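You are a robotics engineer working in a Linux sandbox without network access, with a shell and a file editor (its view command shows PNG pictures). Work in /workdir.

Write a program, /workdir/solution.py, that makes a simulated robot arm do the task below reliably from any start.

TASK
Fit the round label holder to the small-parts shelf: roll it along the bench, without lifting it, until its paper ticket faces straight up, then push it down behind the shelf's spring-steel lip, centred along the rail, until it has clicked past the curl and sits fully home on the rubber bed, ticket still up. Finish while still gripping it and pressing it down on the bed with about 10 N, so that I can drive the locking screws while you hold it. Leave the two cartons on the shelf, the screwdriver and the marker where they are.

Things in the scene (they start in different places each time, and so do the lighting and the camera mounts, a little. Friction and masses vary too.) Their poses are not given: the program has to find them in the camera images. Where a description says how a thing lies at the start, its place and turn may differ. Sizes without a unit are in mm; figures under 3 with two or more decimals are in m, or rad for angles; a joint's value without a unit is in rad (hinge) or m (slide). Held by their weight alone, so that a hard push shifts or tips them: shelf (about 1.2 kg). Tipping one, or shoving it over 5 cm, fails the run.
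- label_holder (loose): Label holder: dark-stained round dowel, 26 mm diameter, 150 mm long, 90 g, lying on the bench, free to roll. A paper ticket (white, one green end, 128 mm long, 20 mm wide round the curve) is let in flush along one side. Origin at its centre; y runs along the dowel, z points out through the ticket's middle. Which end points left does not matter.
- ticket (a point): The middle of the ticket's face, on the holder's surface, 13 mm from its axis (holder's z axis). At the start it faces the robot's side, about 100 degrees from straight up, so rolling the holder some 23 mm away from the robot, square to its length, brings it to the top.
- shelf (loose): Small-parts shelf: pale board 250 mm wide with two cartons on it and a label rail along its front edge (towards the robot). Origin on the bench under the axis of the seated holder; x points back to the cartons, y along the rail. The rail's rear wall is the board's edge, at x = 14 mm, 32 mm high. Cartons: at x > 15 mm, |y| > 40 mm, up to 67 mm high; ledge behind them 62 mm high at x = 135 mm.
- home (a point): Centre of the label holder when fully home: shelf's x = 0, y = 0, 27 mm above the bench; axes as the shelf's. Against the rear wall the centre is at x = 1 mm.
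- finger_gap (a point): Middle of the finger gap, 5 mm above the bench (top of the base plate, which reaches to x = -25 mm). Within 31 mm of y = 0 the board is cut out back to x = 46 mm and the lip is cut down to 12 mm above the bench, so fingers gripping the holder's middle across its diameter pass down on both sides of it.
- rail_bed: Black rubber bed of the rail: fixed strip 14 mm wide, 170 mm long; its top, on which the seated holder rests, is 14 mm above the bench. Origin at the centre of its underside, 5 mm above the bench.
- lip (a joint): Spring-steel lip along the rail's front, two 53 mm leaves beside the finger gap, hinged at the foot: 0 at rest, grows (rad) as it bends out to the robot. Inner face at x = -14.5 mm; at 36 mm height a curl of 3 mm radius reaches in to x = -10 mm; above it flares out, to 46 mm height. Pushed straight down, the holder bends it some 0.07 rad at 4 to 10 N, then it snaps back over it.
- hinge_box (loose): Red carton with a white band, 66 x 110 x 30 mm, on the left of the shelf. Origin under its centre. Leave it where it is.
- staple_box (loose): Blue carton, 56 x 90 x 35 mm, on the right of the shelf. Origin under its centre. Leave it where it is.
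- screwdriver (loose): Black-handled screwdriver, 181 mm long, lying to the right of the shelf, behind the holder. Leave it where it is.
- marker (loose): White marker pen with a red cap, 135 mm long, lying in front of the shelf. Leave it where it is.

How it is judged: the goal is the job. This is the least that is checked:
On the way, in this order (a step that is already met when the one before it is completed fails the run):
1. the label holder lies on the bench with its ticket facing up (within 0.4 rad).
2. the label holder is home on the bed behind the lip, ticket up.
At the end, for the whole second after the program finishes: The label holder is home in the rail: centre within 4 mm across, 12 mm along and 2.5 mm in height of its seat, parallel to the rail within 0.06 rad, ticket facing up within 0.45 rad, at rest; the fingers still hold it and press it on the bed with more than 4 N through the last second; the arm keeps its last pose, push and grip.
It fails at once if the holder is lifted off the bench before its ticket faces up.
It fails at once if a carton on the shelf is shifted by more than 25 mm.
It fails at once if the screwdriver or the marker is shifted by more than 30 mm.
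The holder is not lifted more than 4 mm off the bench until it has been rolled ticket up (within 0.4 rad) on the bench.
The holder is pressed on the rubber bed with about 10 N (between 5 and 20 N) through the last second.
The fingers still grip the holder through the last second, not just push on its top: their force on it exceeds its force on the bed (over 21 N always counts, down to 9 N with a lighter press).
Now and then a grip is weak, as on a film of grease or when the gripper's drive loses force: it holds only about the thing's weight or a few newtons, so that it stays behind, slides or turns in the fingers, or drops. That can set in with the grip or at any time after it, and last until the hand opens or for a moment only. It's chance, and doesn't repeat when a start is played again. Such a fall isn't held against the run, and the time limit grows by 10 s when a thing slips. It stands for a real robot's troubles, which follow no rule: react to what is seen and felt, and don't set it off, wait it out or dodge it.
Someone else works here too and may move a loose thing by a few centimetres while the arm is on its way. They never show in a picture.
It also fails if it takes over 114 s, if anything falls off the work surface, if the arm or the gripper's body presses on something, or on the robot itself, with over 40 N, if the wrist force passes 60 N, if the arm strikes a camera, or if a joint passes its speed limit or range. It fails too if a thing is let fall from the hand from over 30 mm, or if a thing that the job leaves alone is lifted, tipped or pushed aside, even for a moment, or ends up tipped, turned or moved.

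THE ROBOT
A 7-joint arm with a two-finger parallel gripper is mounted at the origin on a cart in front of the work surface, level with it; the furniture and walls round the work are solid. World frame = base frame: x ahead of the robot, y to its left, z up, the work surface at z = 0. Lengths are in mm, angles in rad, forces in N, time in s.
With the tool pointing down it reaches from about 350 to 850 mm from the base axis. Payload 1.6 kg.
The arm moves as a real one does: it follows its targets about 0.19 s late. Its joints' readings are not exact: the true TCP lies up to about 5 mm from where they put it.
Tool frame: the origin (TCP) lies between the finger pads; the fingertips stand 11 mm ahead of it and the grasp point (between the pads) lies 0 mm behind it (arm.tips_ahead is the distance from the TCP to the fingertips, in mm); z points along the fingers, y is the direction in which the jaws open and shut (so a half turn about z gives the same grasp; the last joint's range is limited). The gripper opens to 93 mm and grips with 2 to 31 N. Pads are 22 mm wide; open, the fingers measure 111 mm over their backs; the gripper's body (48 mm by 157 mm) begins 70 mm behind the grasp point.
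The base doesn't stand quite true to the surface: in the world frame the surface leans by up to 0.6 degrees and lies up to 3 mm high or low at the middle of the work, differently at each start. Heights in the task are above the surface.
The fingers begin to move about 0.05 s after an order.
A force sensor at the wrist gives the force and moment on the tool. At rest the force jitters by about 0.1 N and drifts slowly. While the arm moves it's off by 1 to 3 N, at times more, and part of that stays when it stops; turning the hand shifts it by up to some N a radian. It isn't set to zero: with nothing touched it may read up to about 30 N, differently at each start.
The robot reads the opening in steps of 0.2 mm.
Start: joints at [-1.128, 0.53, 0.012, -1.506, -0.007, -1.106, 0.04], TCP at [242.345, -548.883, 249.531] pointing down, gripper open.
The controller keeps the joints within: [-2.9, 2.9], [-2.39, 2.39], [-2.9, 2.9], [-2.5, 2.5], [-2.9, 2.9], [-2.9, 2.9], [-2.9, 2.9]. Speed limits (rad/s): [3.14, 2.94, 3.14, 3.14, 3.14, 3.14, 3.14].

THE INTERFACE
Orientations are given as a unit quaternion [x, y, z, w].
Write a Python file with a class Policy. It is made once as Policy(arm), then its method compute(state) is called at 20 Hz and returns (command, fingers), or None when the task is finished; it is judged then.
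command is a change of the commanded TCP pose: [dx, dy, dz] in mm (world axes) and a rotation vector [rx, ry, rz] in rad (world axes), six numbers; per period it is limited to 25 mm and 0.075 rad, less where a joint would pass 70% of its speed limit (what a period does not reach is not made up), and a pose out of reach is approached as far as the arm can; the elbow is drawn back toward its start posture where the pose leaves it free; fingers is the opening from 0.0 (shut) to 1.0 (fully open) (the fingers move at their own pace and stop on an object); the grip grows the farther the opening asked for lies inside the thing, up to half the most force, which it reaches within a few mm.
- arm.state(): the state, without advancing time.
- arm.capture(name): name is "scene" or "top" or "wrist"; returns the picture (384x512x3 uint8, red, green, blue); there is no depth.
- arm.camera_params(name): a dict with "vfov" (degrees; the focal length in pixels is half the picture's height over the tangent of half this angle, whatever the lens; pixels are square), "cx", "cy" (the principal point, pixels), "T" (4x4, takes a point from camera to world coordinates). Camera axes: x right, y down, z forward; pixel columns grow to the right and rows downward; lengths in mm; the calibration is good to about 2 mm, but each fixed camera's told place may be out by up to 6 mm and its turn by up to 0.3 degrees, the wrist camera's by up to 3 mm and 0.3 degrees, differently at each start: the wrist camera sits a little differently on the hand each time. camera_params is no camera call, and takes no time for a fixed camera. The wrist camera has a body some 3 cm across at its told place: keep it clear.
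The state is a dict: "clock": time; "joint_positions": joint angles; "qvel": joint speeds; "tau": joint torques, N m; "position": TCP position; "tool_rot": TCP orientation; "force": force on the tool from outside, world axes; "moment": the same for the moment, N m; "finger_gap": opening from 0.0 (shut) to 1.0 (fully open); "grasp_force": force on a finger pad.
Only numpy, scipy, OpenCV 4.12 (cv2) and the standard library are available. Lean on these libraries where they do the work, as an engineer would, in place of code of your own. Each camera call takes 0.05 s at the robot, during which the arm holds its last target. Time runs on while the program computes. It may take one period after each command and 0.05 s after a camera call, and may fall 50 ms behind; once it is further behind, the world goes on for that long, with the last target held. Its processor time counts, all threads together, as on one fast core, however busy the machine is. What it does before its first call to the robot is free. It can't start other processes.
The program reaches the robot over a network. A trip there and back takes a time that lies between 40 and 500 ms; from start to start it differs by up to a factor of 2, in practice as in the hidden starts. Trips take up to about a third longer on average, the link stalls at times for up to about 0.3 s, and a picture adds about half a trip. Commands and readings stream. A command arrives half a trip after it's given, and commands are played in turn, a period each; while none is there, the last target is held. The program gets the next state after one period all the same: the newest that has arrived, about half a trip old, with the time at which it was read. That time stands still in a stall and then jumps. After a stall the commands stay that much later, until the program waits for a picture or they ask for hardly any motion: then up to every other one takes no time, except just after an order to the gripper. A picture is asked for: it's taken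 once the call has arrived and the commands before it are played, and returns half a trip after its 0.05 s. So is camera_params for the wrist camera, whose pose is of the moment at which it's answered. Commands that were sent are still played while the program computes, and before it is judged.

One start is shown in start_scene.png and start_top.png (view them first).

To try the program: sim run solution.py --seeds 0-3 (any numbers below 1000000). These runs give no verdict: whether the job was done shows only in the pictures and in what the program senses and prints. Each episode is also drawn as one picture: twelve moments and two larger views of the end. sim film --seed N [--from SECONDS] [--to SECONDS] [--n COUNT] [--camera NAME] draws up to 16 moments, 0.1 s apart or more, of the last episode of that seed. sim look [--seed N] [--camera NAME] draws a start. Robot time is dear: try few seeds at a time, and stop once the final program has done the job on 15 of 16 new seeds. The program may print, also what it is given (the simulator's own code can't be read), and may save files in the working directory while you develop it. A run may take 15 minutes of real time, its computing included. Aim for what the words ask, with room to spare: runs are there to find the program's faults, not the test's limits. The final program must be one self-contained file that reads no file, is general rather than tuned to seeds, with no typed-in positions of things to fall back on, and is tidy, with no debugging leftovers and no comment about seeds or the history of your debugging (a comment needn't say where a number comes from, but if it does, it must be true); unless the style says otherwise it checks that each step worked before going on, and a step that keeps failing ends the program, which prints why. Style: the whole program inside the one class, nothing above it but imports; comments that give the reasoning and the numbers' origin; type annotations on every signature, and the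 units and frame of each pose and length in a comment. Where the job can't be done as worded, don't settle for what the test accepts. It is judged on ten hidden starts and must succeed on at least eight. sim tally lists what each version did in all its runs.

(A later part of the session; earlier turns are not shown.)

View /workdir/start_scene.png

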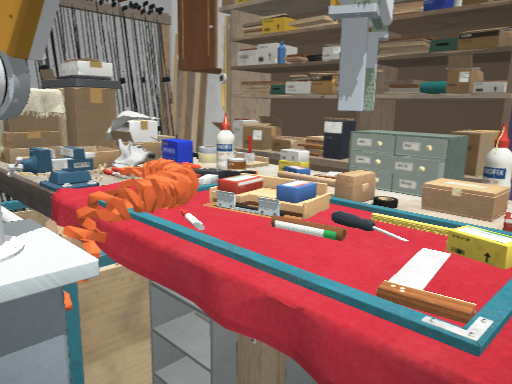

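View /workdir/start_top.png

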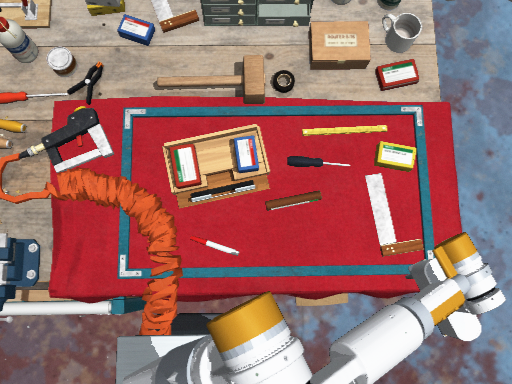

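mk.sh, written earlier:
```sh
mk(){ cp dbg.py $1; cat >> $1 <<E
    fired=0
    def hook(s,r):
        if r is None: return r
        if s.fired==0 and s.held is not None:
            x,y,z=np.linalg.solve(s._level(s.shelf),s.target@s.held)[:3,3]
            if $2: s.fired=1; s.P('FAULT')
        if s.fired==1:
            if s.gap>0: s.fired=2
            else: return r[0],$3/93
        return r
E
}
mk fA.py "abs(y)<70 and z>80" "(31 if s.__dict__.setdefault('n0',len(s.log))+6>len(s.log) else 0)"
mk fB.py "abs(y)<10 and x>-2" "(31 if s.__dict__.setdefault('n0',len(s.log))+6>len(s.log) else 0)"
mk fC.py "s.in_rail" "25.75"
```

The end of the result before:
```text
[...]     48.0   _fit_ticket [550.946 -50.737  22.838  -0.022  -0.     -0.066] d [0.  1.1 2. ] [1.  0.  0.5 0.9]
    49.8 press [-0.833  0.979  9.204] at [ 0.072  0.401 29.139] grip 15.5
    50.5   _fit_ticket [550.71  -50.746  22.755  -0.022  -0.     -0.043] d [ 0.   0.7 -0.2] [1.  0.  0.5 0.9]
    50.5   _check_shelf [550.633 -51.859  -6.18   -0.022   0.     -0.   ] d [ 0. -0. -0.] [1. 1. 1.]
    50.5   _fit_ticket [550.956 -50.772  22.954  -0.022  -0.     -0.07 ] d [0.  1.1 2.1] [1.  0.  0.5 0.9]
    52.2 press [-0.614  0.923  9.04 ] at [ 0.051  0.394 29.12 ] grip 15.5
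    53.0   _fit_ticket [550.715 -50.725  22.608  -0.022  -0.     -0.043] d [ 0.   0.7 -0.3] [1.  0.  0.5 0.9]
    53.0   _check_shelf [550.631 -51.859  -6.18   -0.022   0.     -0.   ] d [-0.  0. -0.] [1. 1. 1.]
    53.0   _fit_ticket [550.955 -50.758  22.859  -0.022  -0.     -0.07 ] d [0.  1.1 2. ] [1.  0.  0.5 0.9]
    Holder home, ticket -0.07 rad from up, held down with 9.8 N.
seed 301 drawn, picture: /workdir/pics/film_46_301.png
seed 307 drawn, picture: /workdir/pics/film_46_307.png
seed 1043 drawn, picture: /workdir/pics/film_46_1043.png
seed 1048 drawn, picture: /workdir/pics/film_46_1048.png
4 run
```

```bash
cd /workdir; cat > t9.py <<'E'
from off import *
def g(f,t): return [p for p in pickle.load(open(f'd/r{f}.pkl','rb'))[1] if abs(float(p[0])-t)<.3][0]
I=[]
for f,t,sh in[(156015665,31.6,[437.8,-63.5,-6.3,.235]),(100015665,37.2,[550.6,-51.6,-4,-.022]),(148015665,34.9,[439,-120.8,-1,.255]),(26015665,44.2,None)]:
    p=g(f,t); s=Policy(A(p)); v=s._wrist_view(); x0=125 if sh else 205
    a=cv2.resize(p[1][80:330,x0:x0+110,::-1],None,fx=4,fy=4,interpolation=cv2.INTER_CUBIC)
    if sh:
        for u in s._project(v,s._pose(sh),np.array([[x,y*k,z] for k in(-1,1) for x,y,z in((7,85,14),(-10,31,37),(-10,85,37),(14,31,32),(46,31,32))])):
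            cv2.circle(a,(int((u[0]-x0+.5)*4),int((u[1]-79.5)*4)),2,(255,255,0),-1)
    else: print(cv2.cvtColor(p[1],cv2.COLOR_RGB2HSV)[215,215:305:4].T)
    I.append(a)
cv2.imwrite('m.png',np.hstack(I))
E
python3 t9.py
```

View /workdir/m.png

```text
[[178 178 179 178 179 179   0   6   9   9   8  11   8  10   9   2 179 179 179 179 179 179 179]
 [168 160 153 142 125 108  93  67  17  14  11  11  11  13  35  86 119 125 125 125 129 132 144]
 [234 234 235 236 237 237 236 213 238 243 244 246 246 243 223 186 239 237 236 236 235 234 231]]
```

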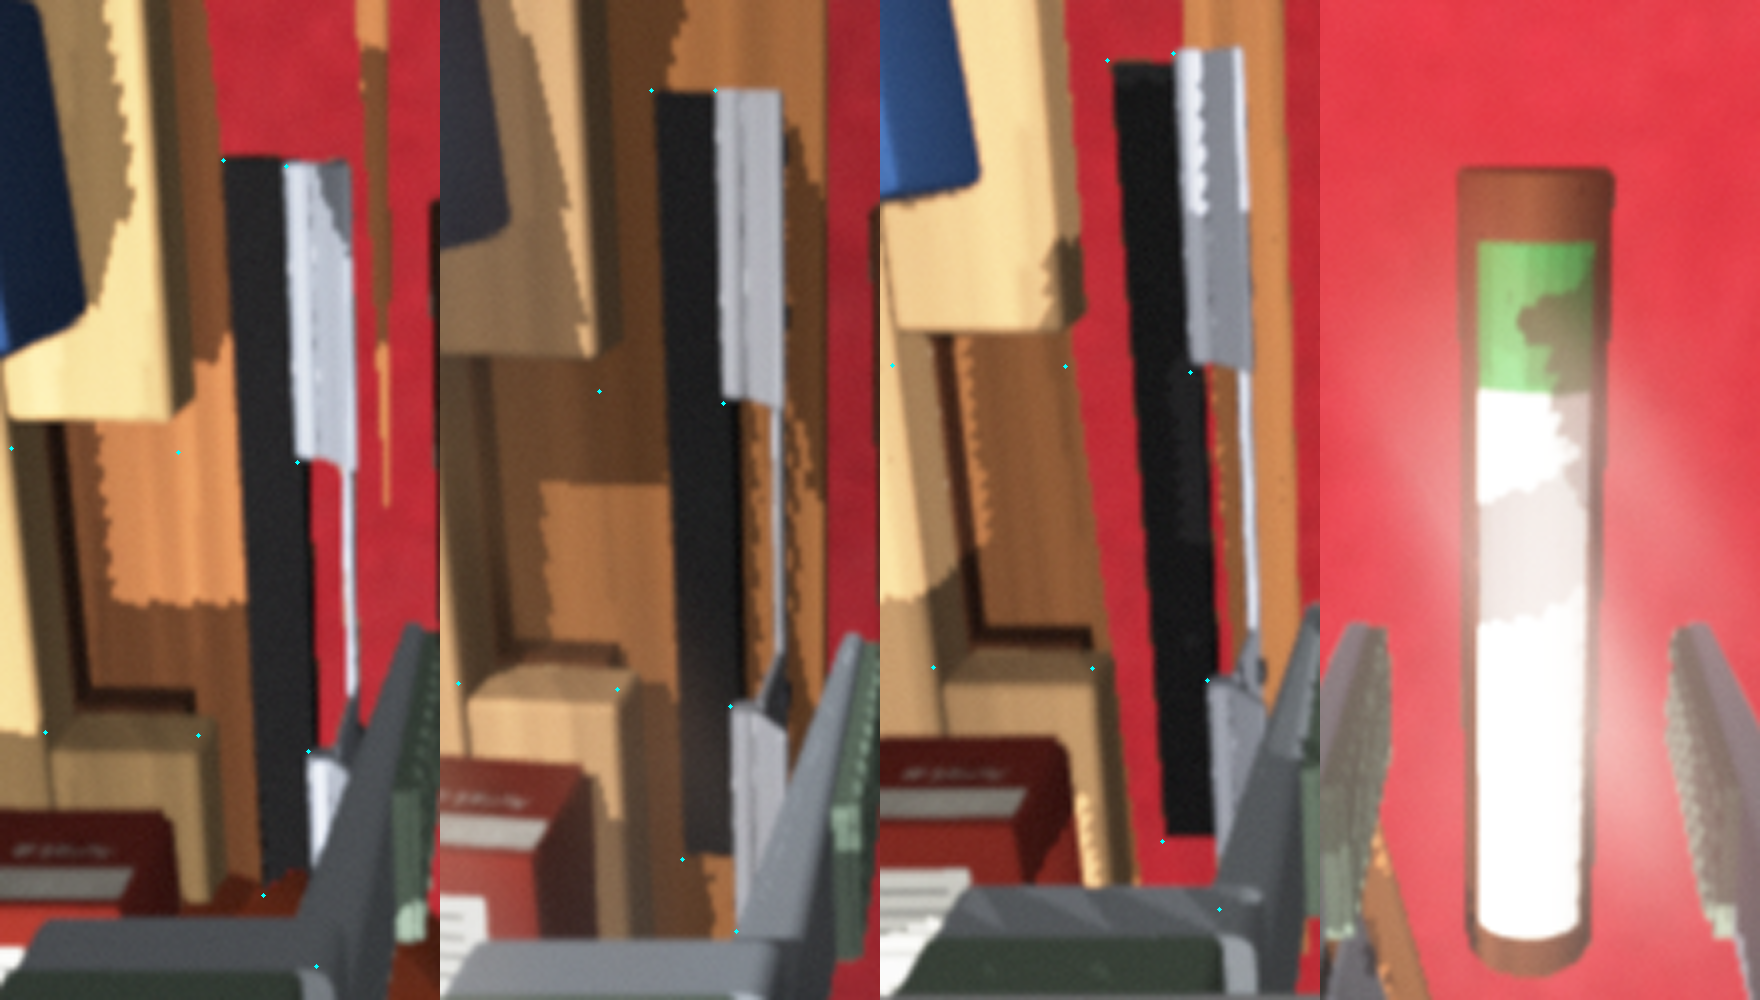

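```bash
cd /workdir; python3 - <<'E'
from ed import edit
edit([
("(hue < 2)) & (sat > 130) & ~black","(hue < 2)) & (sat > 85) & ~black"),("((sat < 55) |","((sat < 45) |"),
(("        # Sampled in OpenCV's HSV","        hue, sat, val ="),"""        # Sampled in OpenCV's HSV: holder and plate (12, 165); cloth (178, 207), in glare
        # (0, 93); board (17, 108), in glare (29, 54). The bed's sheen reaches saturation
        # 98 and value 106; the ticket's value falls to 80 in the shade.
"""),("scored 0.89 or more","scored 0.88 or more"),
(("        place, shares = self._fit(view, edges, guess, [9, 9, 4,","    def _check_shelf("),'''        place, shares = self._fit(view, edges, guess, [9, 9, 4, 0.1, 1e-4, 1e-4], 14)
        # The bed's length gives the height, too low if the hose hangs over its far end.
        # The guess has the bench's height at the holder, which its lean changes by 3.5 mm at most.
        if place[2] < guess[2] - 3.5:
            place[2] = guess[2] - 3.5
            place, shares[::2] = self._fit(view, edges[::2], place, [9, 9, 1e-2, 0.1, 1e-4, 1e-4], 6)
        return place if min(shares[0], shares[2]) > 0.5 else None

'''),
(("        for z in np.arange(start, self.HOME_Z + 3","            if self._load() > 20:"),'''        # 6 mm/s, then 3 mm/s past the curl, in case the bed comes early.
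        past = min(start, 36)
        for z in np.r_[np.arange(start, past, -6 * self.PERIOD),
                       np.arange(past, self.HOME_Z + 3, -3 * self.PERIOD)]:
            yield self._command(self._over_rail(np.interp(z, heights, xs), z))
            # The lip takes 10 N at most. More is a jam or, further down, already the bed.
            if self._load() > 10 and self._height(self._tool()) < 35:
                break
'''),
(("            seen = self._find_in_rail(view)\n","            yield from self._wait(0.3)\n            before"),'''            if not self._check_shelf(view):
                raise self.StepFailed("the bed is not seen under the holder")
            # Below the curl's 36 mm only the bed can stop it; 6 mm along is half of what is allowed.
            _, y, z = np.linalg.solve(self._level(self.shelf), self._pose(seen))[:3, 3]  # mm, shelf frame
            if z > 34 or abs(y) > 6:
                raise self.StepFailed("the holder is not home and centred")
'''),
("            self._check_hold(view)  # fingers","            seen = self._check_hold(view)  # fingers"),
('''view: SimpleNamespace) -> None:
        """Check that the holder still sits in the hand as it was gripped."""''','''view: SimpleNamespace) -> np.ndarray:
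        """Check that the holder still sits in the hand as gripped, ticket up; return its place."""'''),
('''            raise self.StepFailed("the holder has slid or turned in the fingers")
''','''            raise self.StepFailed("the holder has slid in the fingers or its ticket is not up")
        return seen
'''),
("""                height = self.state["position"][2] + (load - force) / self.STIFFNESS
""","""                # It is mostly the arm that gives, so even after a hard contact the right
                # target (mm, world z) is within 0.5 mm above where the TCP is read.
                height = self.state["position"][2] + min((load - force) / self.STIFFNESS, 0.5)
"""),
])
E
python3 t8.py | cut -c1-120 | sed -n '13,14p'; python3 t4.py > out.txt; grep -e None -e False -e 'top 0.[0-7]' out.txt; grep -c . out.txt; sim run dbg.py --seeds 1043,1044 | grep -v -e _calib -e '  ticket' -e _fit_holder| cut -c1-170
```

```text
shelf [0.89, 0.91, 0.91, 0.91, 0.91, 0.91, 0.92, 0.92, 0.93, 0.93, 0.93, 0.93, 0.93, 0.93, 0.93, 0.93, 0.94, 0.94, 0.94,
runner-up max 0.75 holder [0.96, 0.97, 0.97, 0.97, 0.98, 0.98, 0.98, 0.98]
      shelf 0.69 None [1.  0.  0.1]
      shelf 0.66 None [0.  0.  0.1]
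  35.6 check False [0. 0. 0.] [0. 0.] 
 top 0.72 0.82
143
seed 1043: ran (43.42 s, 2.17 s of it while the program computed)
  peaks (forces smoothed over 0.04 s; joint_speed as a share of its limit): {'wrist_N': 10.12, 'joint_speed': 0.29}; upsets: ['label_holder was moved 22 mm at 3.5 s']
  printed:
    d/r156017089.pkl
    10.3 touch True load 2.6 dz 0.23
    18.4 touch True load 1.9 dz 0.72
    31.6   _fit_ticket [386.829 -84.549  87.385   0.26   -0.     -0.05 ] d [-0.4  1.6 -0.4] [1.  0.  0.9 0.9]
    31.6   _fit_shelf [439.07  -63.826 -10.607   0.236  -0.     -0.   ] d [ 1.6  1.4 -5.7] [1. 1. 1.]
    31.6   _fit_shelf [438.512 -64.032  -8.402   0.236  -0.     -0.   ] d [-0.6 -0.2 -0. ] [1. 1.]
    34.1   _check_shelf [437.64  -63.42   -8.402   0.236   0.     -0.   ] d [-0.9  0.6 -0. ] [1. 1. 1.]
    39.5 touch True load 7.8 dz 3.84
    40.4 press [-1.796  0.2   11.34 ] at [ 0.673  0.027 30.801] grip 15.5
    40.9   _fit_ticket [437.864 -61.458  21.261   0.237   0.     -0.046] d [-0.4  1.8 -1.1] [1.  0.  0.8 0.9]
    40.9   _check_shelf [437.63  -63.423  -8.402   0.236   0.     -0.   ] d [-0. -0. -0.] [1. 1. 1.]
    Holder home, ticket -0.05 rad from up, held down with 10.8 N.
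seed 1044: ran (50.13 s, 2.12 s of it while the program computed)
  peaks (forces smoothed over 0.04 s; joint_speed as a share of its limit): {'wrist_N': 15.59, 'joint_speed': 0.3}
  printed:
    d/r2017089.pkl
    12.8 touch True load 2.5 dz -4.49
    21.2 touch True load 1.9 dz 0.61
    35.9   _fit_ticket [449.883 -42.346  86.727   0.258  -0.      0.021] d [-0.3  1.2 -1.1] [1.  0.  0.9 0.9]
    35.9   _fit_shelf [511.155 -35.957  -2.771   0.256  -0.     -0.   ] d [-1.1 -1.3 -0.7] [1. 1. 1.]
    38.7   _check_shelf [511.159 -35.852  -2.771   0.256  -0.     -0.   ] d [0.  0.1 0. ] [1. 1. 1.]
    46.1 touch True load 7.7 dz 1.28
    46.9 press [-0.339  1.596 12.765] at [ 0.038 -0.229 28.236] grip 15.5
    47.5   _fit_ticket [510.916 -34.749  23.273   0.256  -0.      0.029] d [-0.3  1.3 -2.2] [1.  0.  0.8 0.9]
    47.5   _check_shelf [511.018 -35.987  -2.771   0.256  -0.     -0.   ] d [-0.1 -0.1  0. ] [1. 1. 1.]
    Holder home, ticket +0.03 rad from up, held down with 10.8 N.
seed 1043 drawn, picture: /workdir/pics/film_48_1043.png
seed 1044 drawn, picture: /workdir/pics/film_48_1044.png
2 run
```

```bash
cd /workdir; md5sum solution.py; sim run solution.py --seeds 400-407 | grep -v drawn; rm m.png; python3 ends.py 400 401 402 403 404 405 406 407
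```

View /workdir/m.png

```text
608d0fd3d800fe3f7d3519e489d39733  solution.py
seed 400: ran (46.37 s, 2.16 s of it while the program computed)
  peaks (forces smoothed over 0.04 s; joint_speed as a share of its limit): {'wrist_N': 13.5, 'joint_speed': 0.3}
  printed:
    Holder home, ticket -0.01 rad from up, held down with 11.2 N.
seed 401: ran (51.89 s, 2.34 s of it while the program computed)
  peaks (forces smoothed over 0.04 s; joint_speed as a share of its limit): {'wrist_N': 16.24, 'joint_speed': 0.3}; upsets: ['label_holder was moved 19 mm at 4.5 s']
  printed:
    Holder home, ticket -0.01 rad from up, held down with 11.2 N.
seed 402: ran (51.54 s, 2.2 s of it while the program computed)
  peaks (forces smoothed over 0.04 s; joint_speed as a share of its limit): {'wrist_N': 13.6, 'joint_speed': 0.38}; upsets: ['label_holder was moved 20 mm at 4.4 s']
  printed:
    Holder home, ticket -0.00 rad from up, held down with 10.0 N.
seed 403: ran (69.13 s, 2.58 s of it while the program computed)
  peaks (forces smoothed over 0.04 s; joint_speed as a share of its limit): {'wrist_N': 15.09, 'joint_speed': 0.33}; upsets: ['label_holder was moved 28 mm at 4.3 s']
  printed:
    Holder home, ticket +0.02 rad from up, held down with 10.0 N.
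seed 404: ran (52.83 s, 2.28 s of it while the program computed)
  peaks (forces smoothed over 0.04 s; joint_speed as a share of its limit): {'wrist_N': 13.93, 'joint_speed': 0.29}; upsets: ['label_holder was moved 27 mm at 4.2 s']
  printed:
    Holder home, ticket +0.01 rad from up, held down with 10.2 N.
seed 405: ran (48.57 s, 2.08 s of it while the program computed)
  peaks (forces smoothed over 0.04 s; joint_speed as a share of its limit): {'wrist_N': 13.78, 'joint_speed': 0.29}
  printed:
    Holder home, ticket +0.00 rad from up, held down with 8.9 N.
seed 406: ran (53.58 s, 2.1 s of it while the program computed)
  peaks (forces smoothed over 0.04 s; joint_speed as a share of its limit): {'wrist_N': 15.73, 'joint_speed': 0.31}
  printed:
    Holder home, ticket -0.02 rad from up, held down with 9.6 N.
seed 407: ran (67.49 s, 2.17 s of it while the program computed)
  peaks (forces smoothed over 0.04 s; joint_speed as a share of its limit): {'wrist_N': 16.82, 'joint_speed': 0.29}
  printed:
    Attempt 1 failed at 52 s: the grip gives way under the push.
    Holder home, ticket -0.08 rad from up, held down with 9.8 N.
8 run
```

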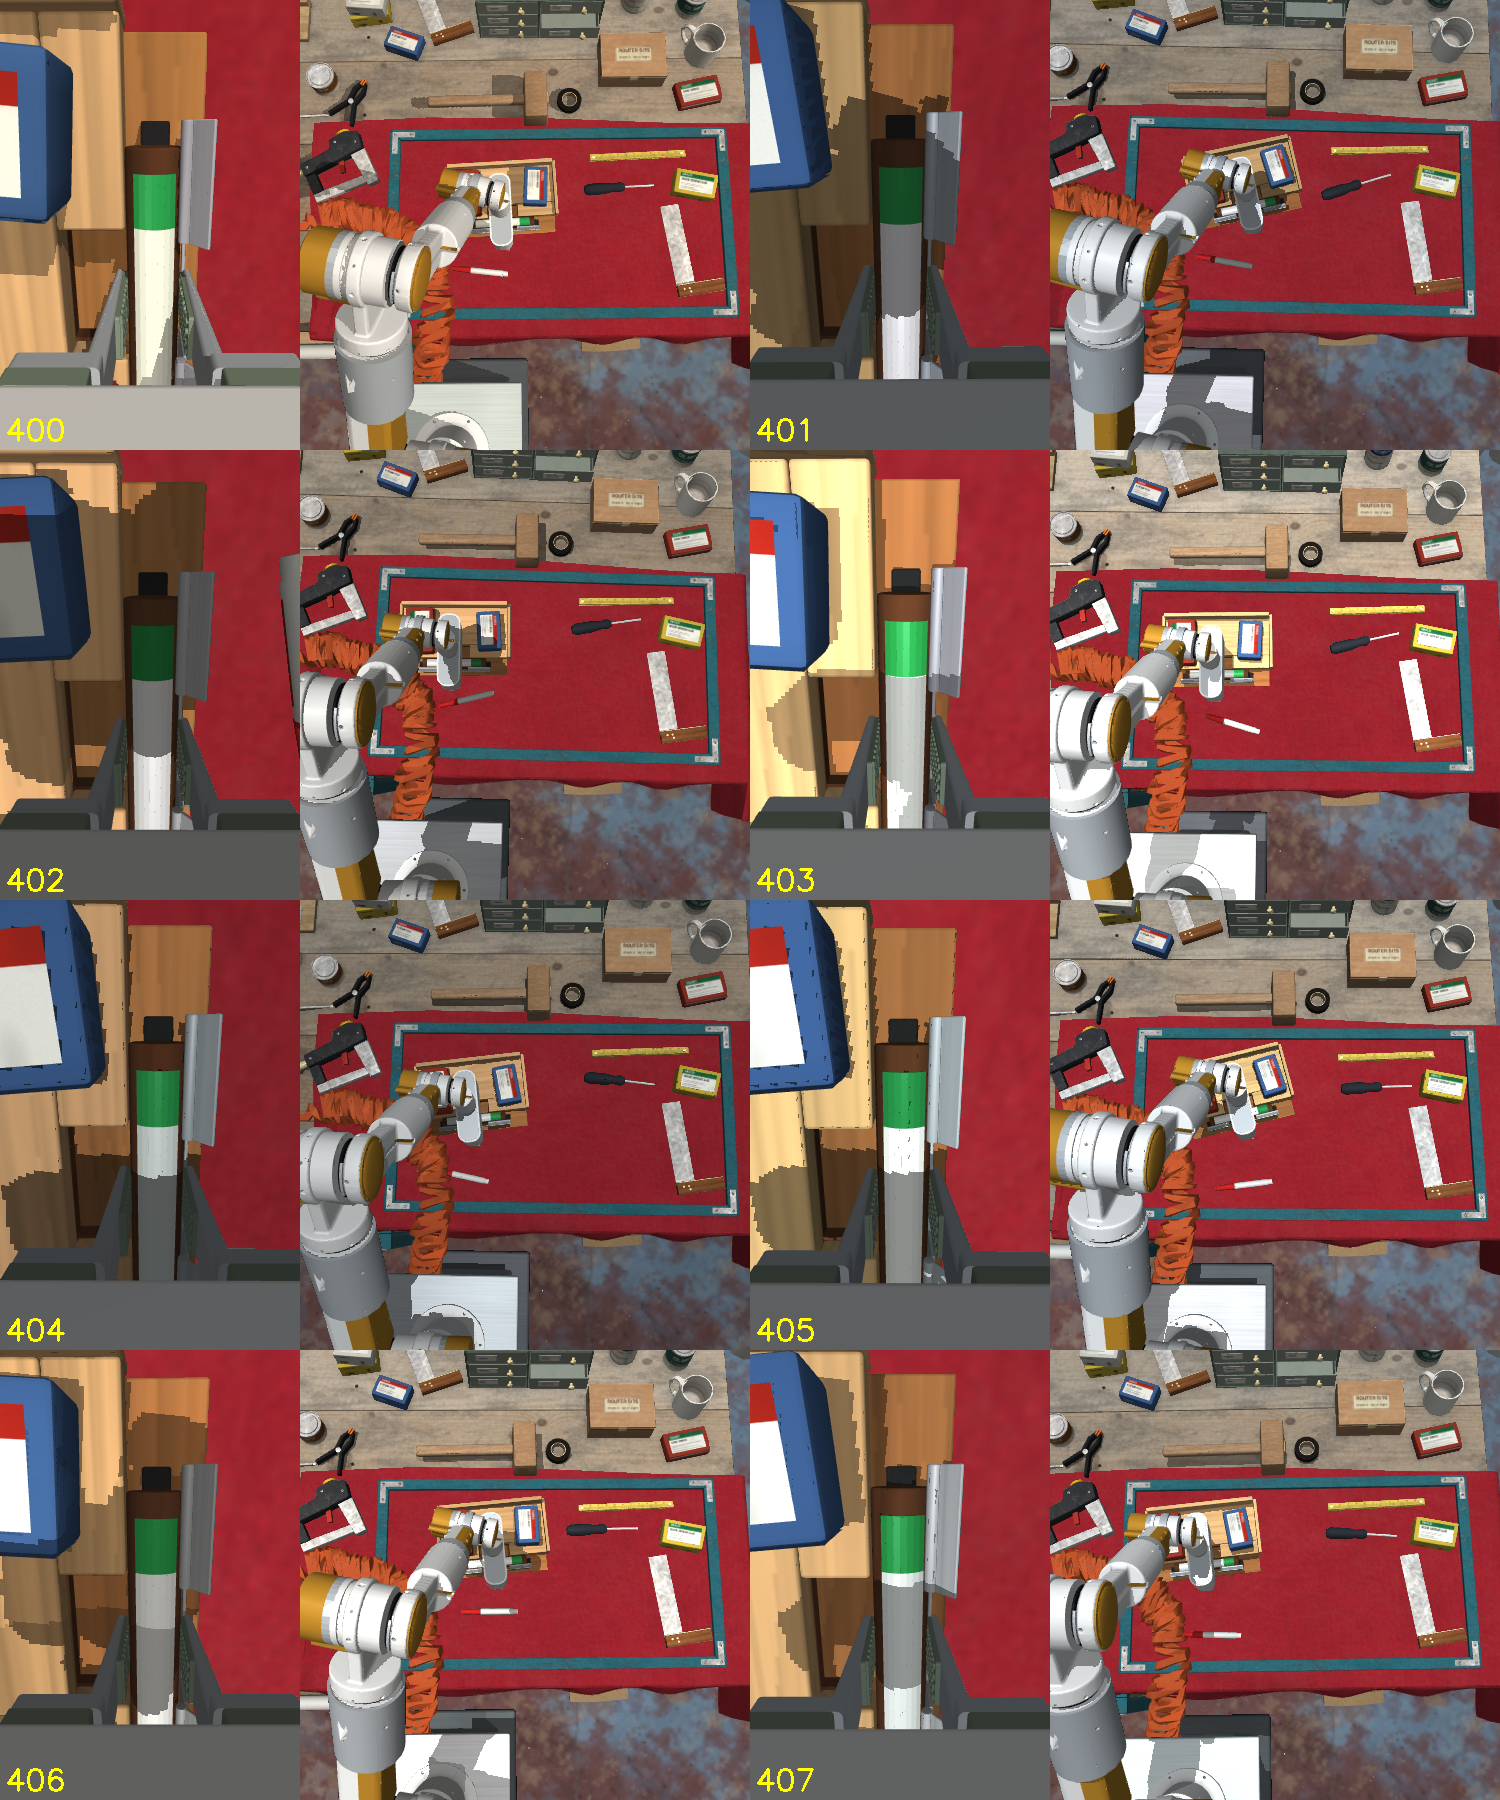

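```bash
cd /workdir; md5sum solution.py; sim run solution.py --seeds 408-415 | grep -v drawn; rm -f m.png; python3 ends.py 408 409 410 411 412 413 414 415; sim film --seed 403 --from 8 --to 50 --n 16 --camera wrist | tee out.txt; cp $(grep -o '/workdir/pics/[^ ]*png' out.txt) z.png
```

View /workdir/m.png

View /workdir/z.png

```text
608d0fd3d800fe3f7d3519e489d39733  solution.py
seed 408: ran (60.08 s, 2.28 s of it while the program computed)
  peaks (forces smoothed over 0.04 s; joint_speed as a share of its limit): {'wrist_N': 17.39, 'joint_speed': 0.34}; upsets: ['label_holder was moved 26 mm at 3.4 s']
  printed:
    Attempt 1 failed at 45 s: the holder has slid in the fingers or its ticket is not up.
    Holder home, ticket +0.03 rad from up, held down with 10.6 N.
seed 409: ran (51.82 s, 2.17 s of it while the program computed)
  peaks (forces smoothed over 0.04 s; joint_speed as a share of its limit): {'wrist_N': 15.43, 'joint_speed': 0.3}
  printed:
    Holder home, ticket -0.03 rad from up, held down with 9.7 N.
seed 410: ran (47.51 s, 2.35 s of it while the program computed)
  peaks (forces smoothed over 0.04 s; joint_speed as a share of its limit): {'wrist_N': 12.41, 'joint_speed': 0.33}
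  printed:
    Holder home, ticket +0.01 rad from up, held down with 9.0 N.
seed 411: ran (52.99 s, 2.35 s of it while the program computed)
  peaks (forces smoothed over 0.04 s; joint_speed as a share of its limit): {'wrist_N': 15.67, 'joint_speed': 0.28}; upsets: ['label_holder was moved 29 mm at 4.4 s']
  printed:
    Holder home, ticket -0.08 rad from up, held down with 10.8 N.
seed 412: ran (48.57 s, 2.19 s of it while the program computed)
  peaks (forces smoothed over 0.04 s; joint_speed as a share of its limit): {'wrist_N': 12.55, 'joint_speed': 0.29}
  printed:
    Holder home, ticket -0.01 rad from up, held down with 10.0 N.
seed 413: ran (52.77 s, 2.33 s of it while the program computed)
  peaks (forces smoothed over 0.04 s; joint_speed as a share of its limit): {'wrist_N': 14.93, 'joint_speed': 0.3}; upsets: ['label_holder was moved 29 mm at 4.4 s']
  printed:
    Holder home, ticket -0.02 rad from up, held down with 11.0 N.
seed 414: ran (49.43 s, 2.15 s of it while the program computed)
  peaks (forces smoothed over 0.04 s; joint_speed as a share of its limit): {'wrist_N': 16.56, 'joint_speed': 0.3}
  printed:
    Holder home, ticket +0.03 rad from up, held down with 9.2 N.
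seed 415: ran (53.58 s, 2.2 s of it while the program computed)
  peaks (forces smoothed over 0.04 s; joint_speed as a share of its limit): {'wrist_N': 16.49, 'joint_speed': 0.29}
  printed:
    Attempt 1 failed at 28 s: the fingers got no firm grip on the holder.
    Holder home, ticket +0.02 rad from up, held down with 8.9 N.
8 run
picture: /workdir/pics/part_0_403.png
```

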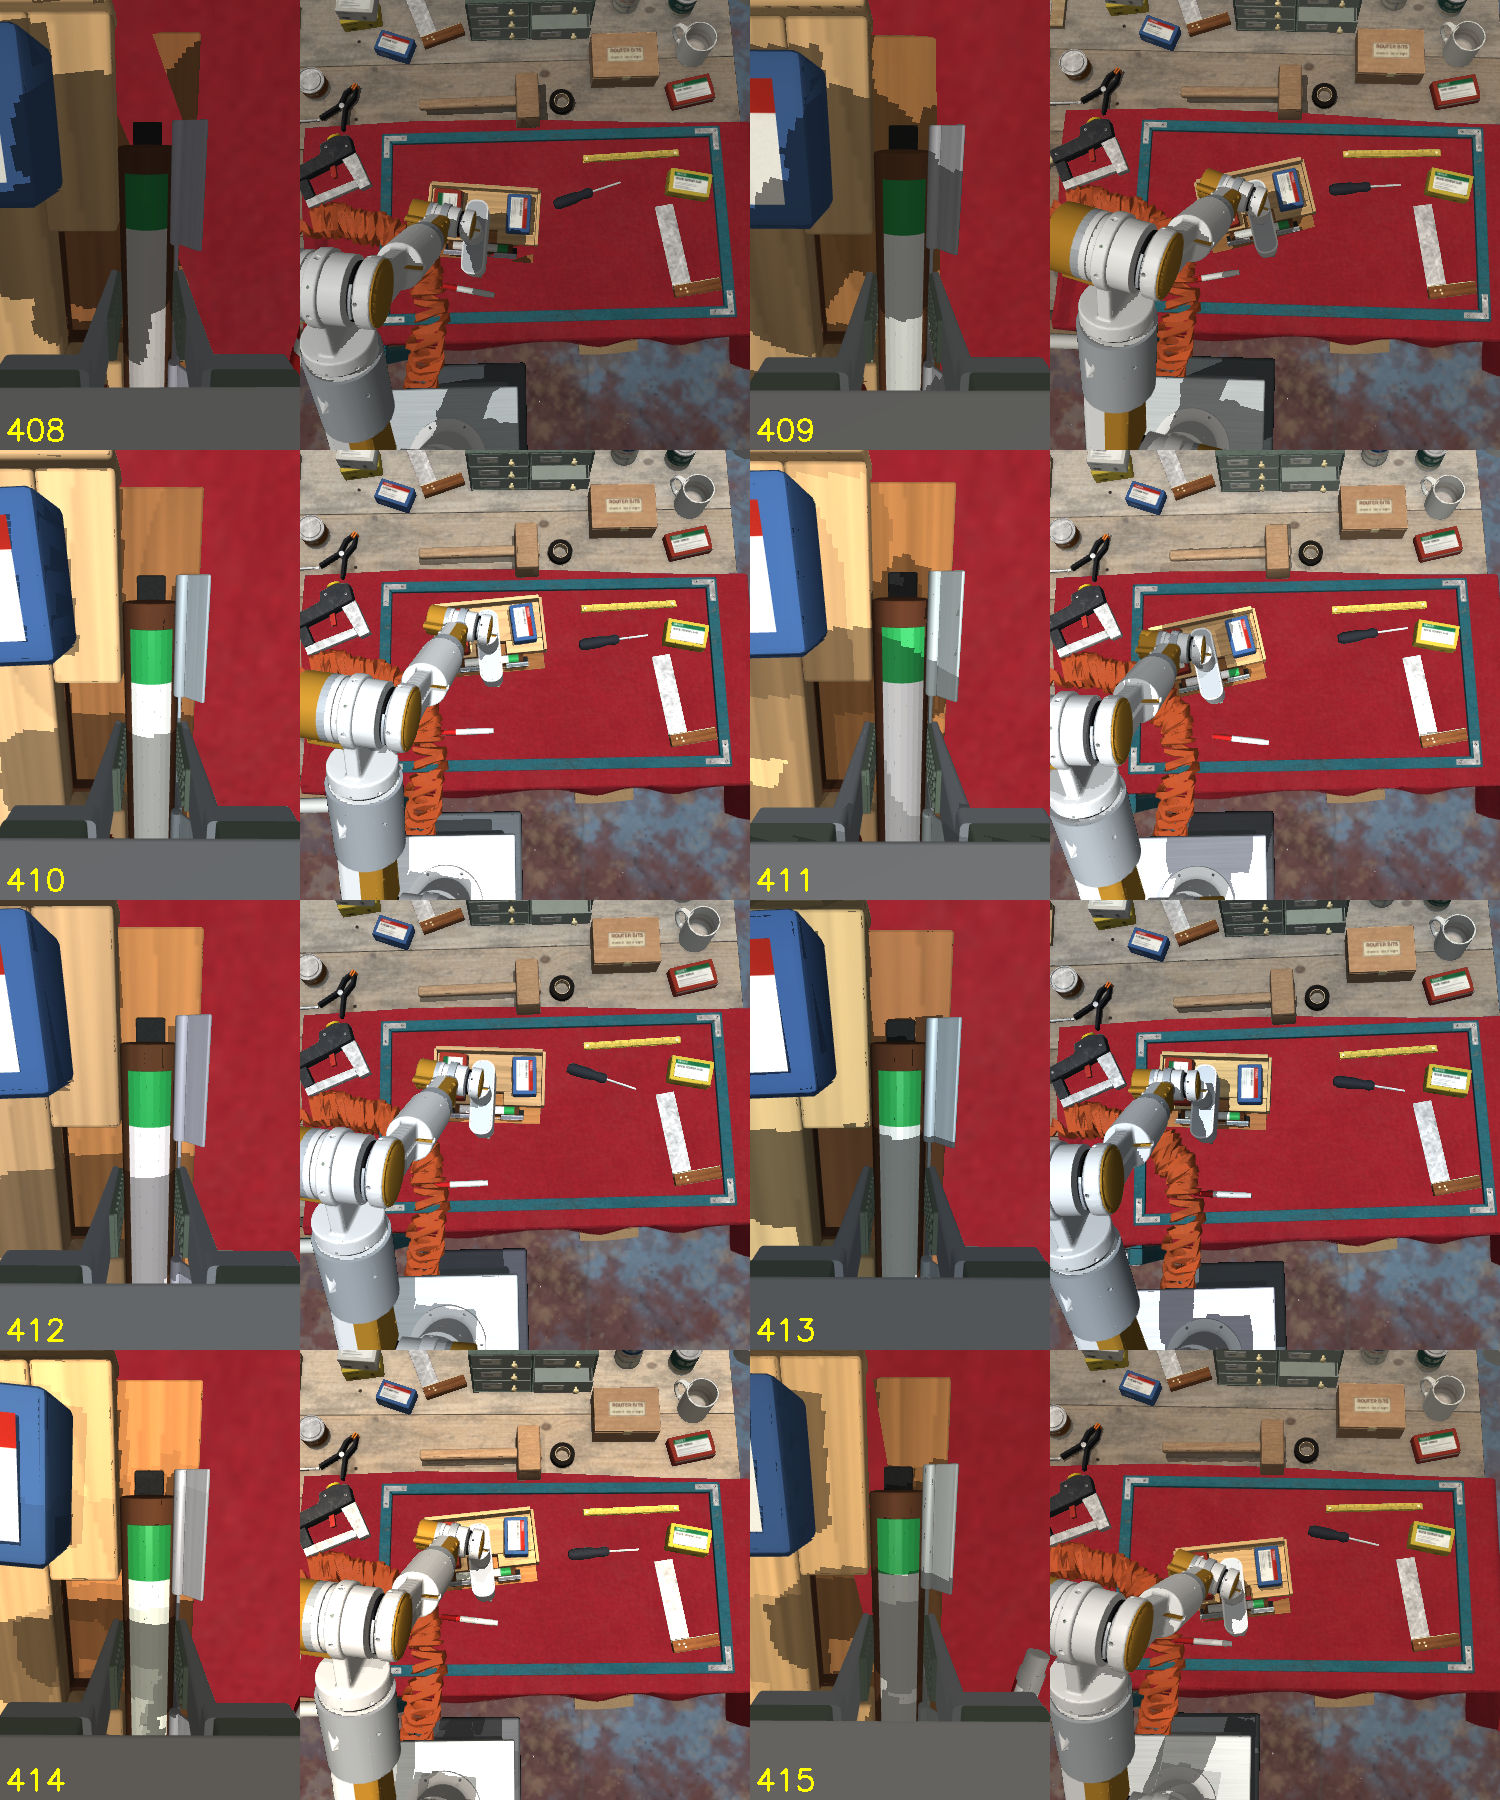

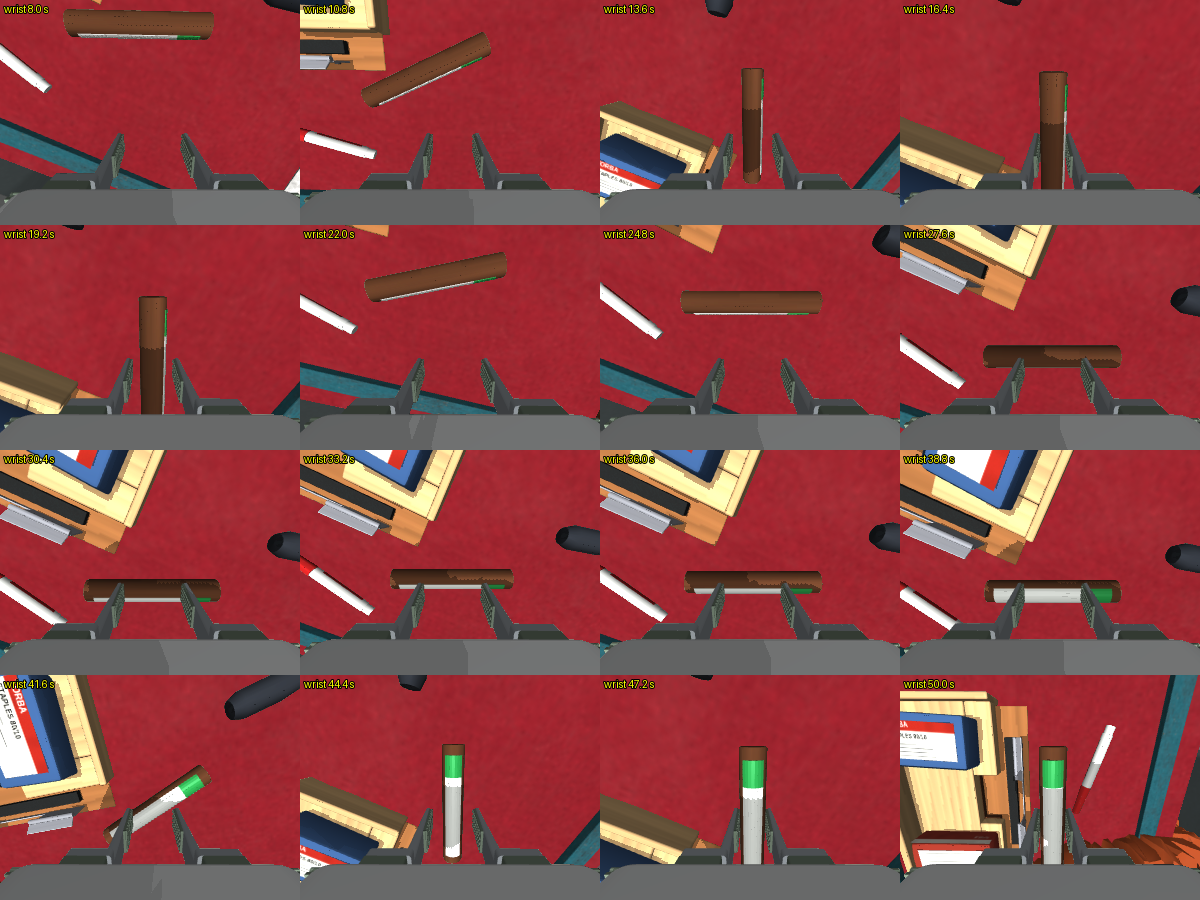

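```bash
cd /workdir; md5sum solution.py; grep -n -i -e dbg -e seed -e pickle -e lambda -e 'open(' solution.py; python3 - <<'E'
import ast,re
src=open('/workdir/solution.py').read(); t=ast.parse(src)
print({type(n).__name__ for n in t.body})
F=[f for f in ast.walk(t) if isinstance(f,ast.FunctionDef)]
print('unannotated:',[f.name for f in F if f.returns is None or any(a.annotation is None and a.arg!='self' for a in f.args.args)])
print('unused:',[n for n in {f.name for f in F}|set(re.findall(r'\b[A-Z_]{4,}\b',src)) if len(re.findall(r'\b'+n+r'\b',src))<2])
E
sim tally; mkdir -p dev; mv p0.py p1.py t[0-9].py f[A-E].py dbg.py ed.py off.py ends.py show.py lg.py mk.sh *.txt m.png z.png d L dev/; rm -rf __pycache__; ls
```

```text
608d0fd3d800fe3f7d3519e489d39733  solution.py
{'ClassDef', 'ImportFrom', 'Import'}
unannotated: []
unused: ['TM_CCORR', 'compute', '__init__', 'INTER_LINEAR']
versions 1-7: 13 runs
version 8, fC.py: 1 runs, on seeds 8; peak wrist force 12 N, highest fall 0 mm, largest shift of a thing to be left alone 2 mm
version 9, solution.py: 4 runs, on seeds 100-103; peak wrist force 15 N, highest fall 0 mm, largest shift of a thing to be left alone 2 mm
version 10, fD.py: 1 runs, on seeds 9; peak wrist force 8 N, highest fall 0 mm, largest shift of a thing to be left alone 0 mm
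version 11, fD.py: 1 runs, on seeds 9; peak wrist force 17 N, highest fall 0 mm, largest shift of a thing to be left alone 0 mm
version 12, solution.py: 8 runs, on seeds 200-207; peak wrist force 16 N, highest fall 0 mm, largest shift of a thing to be left alone 1 mm
version 13, fE.py: 2 runs, on seeds 201,203; peak wrist force 16 N, highest fall 0 mm, largest shift of a thing to be left alone 2 mm
version 14, solution.py: 2 runs, on seeds 201,203; peak wrist force 16 N, highest fall 0 mm, largest shift of a thing to be left alone 0 mm
version 15, solution.py: 8 runs, on seeds 300-307; peak wrist force 19 N, highest fall 0 mm, largest shift of a thing to be left alone 1 mm
version 16, fE.py: 2 runs, on seeds 301,307; peak wrist force 9 N, highest fall 0 mm, largest shift of a thing to be left alone 0 mm
version 17, dbg.py: 4 runs, on seeds 301,307,1043,1048; peak wrist force 36 N, highest fall 1 mm, largest shift of a thing to be left alone 0 mm
version 18, dbg.py: 2 runs, on seeds 1043-1044; peak wrist force 16 N, highest fall 0 mm, largest shift of a thing to be left alone 0 mm
version 19, solution.py as it stands: 16 runs, on seeds 400-415; peak wrist force 17 N, highest fall 0 mm, largest shift of a thing to be left alone 1 mm
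dev
pics
solution.py
start_scene.png
start_top.png
```

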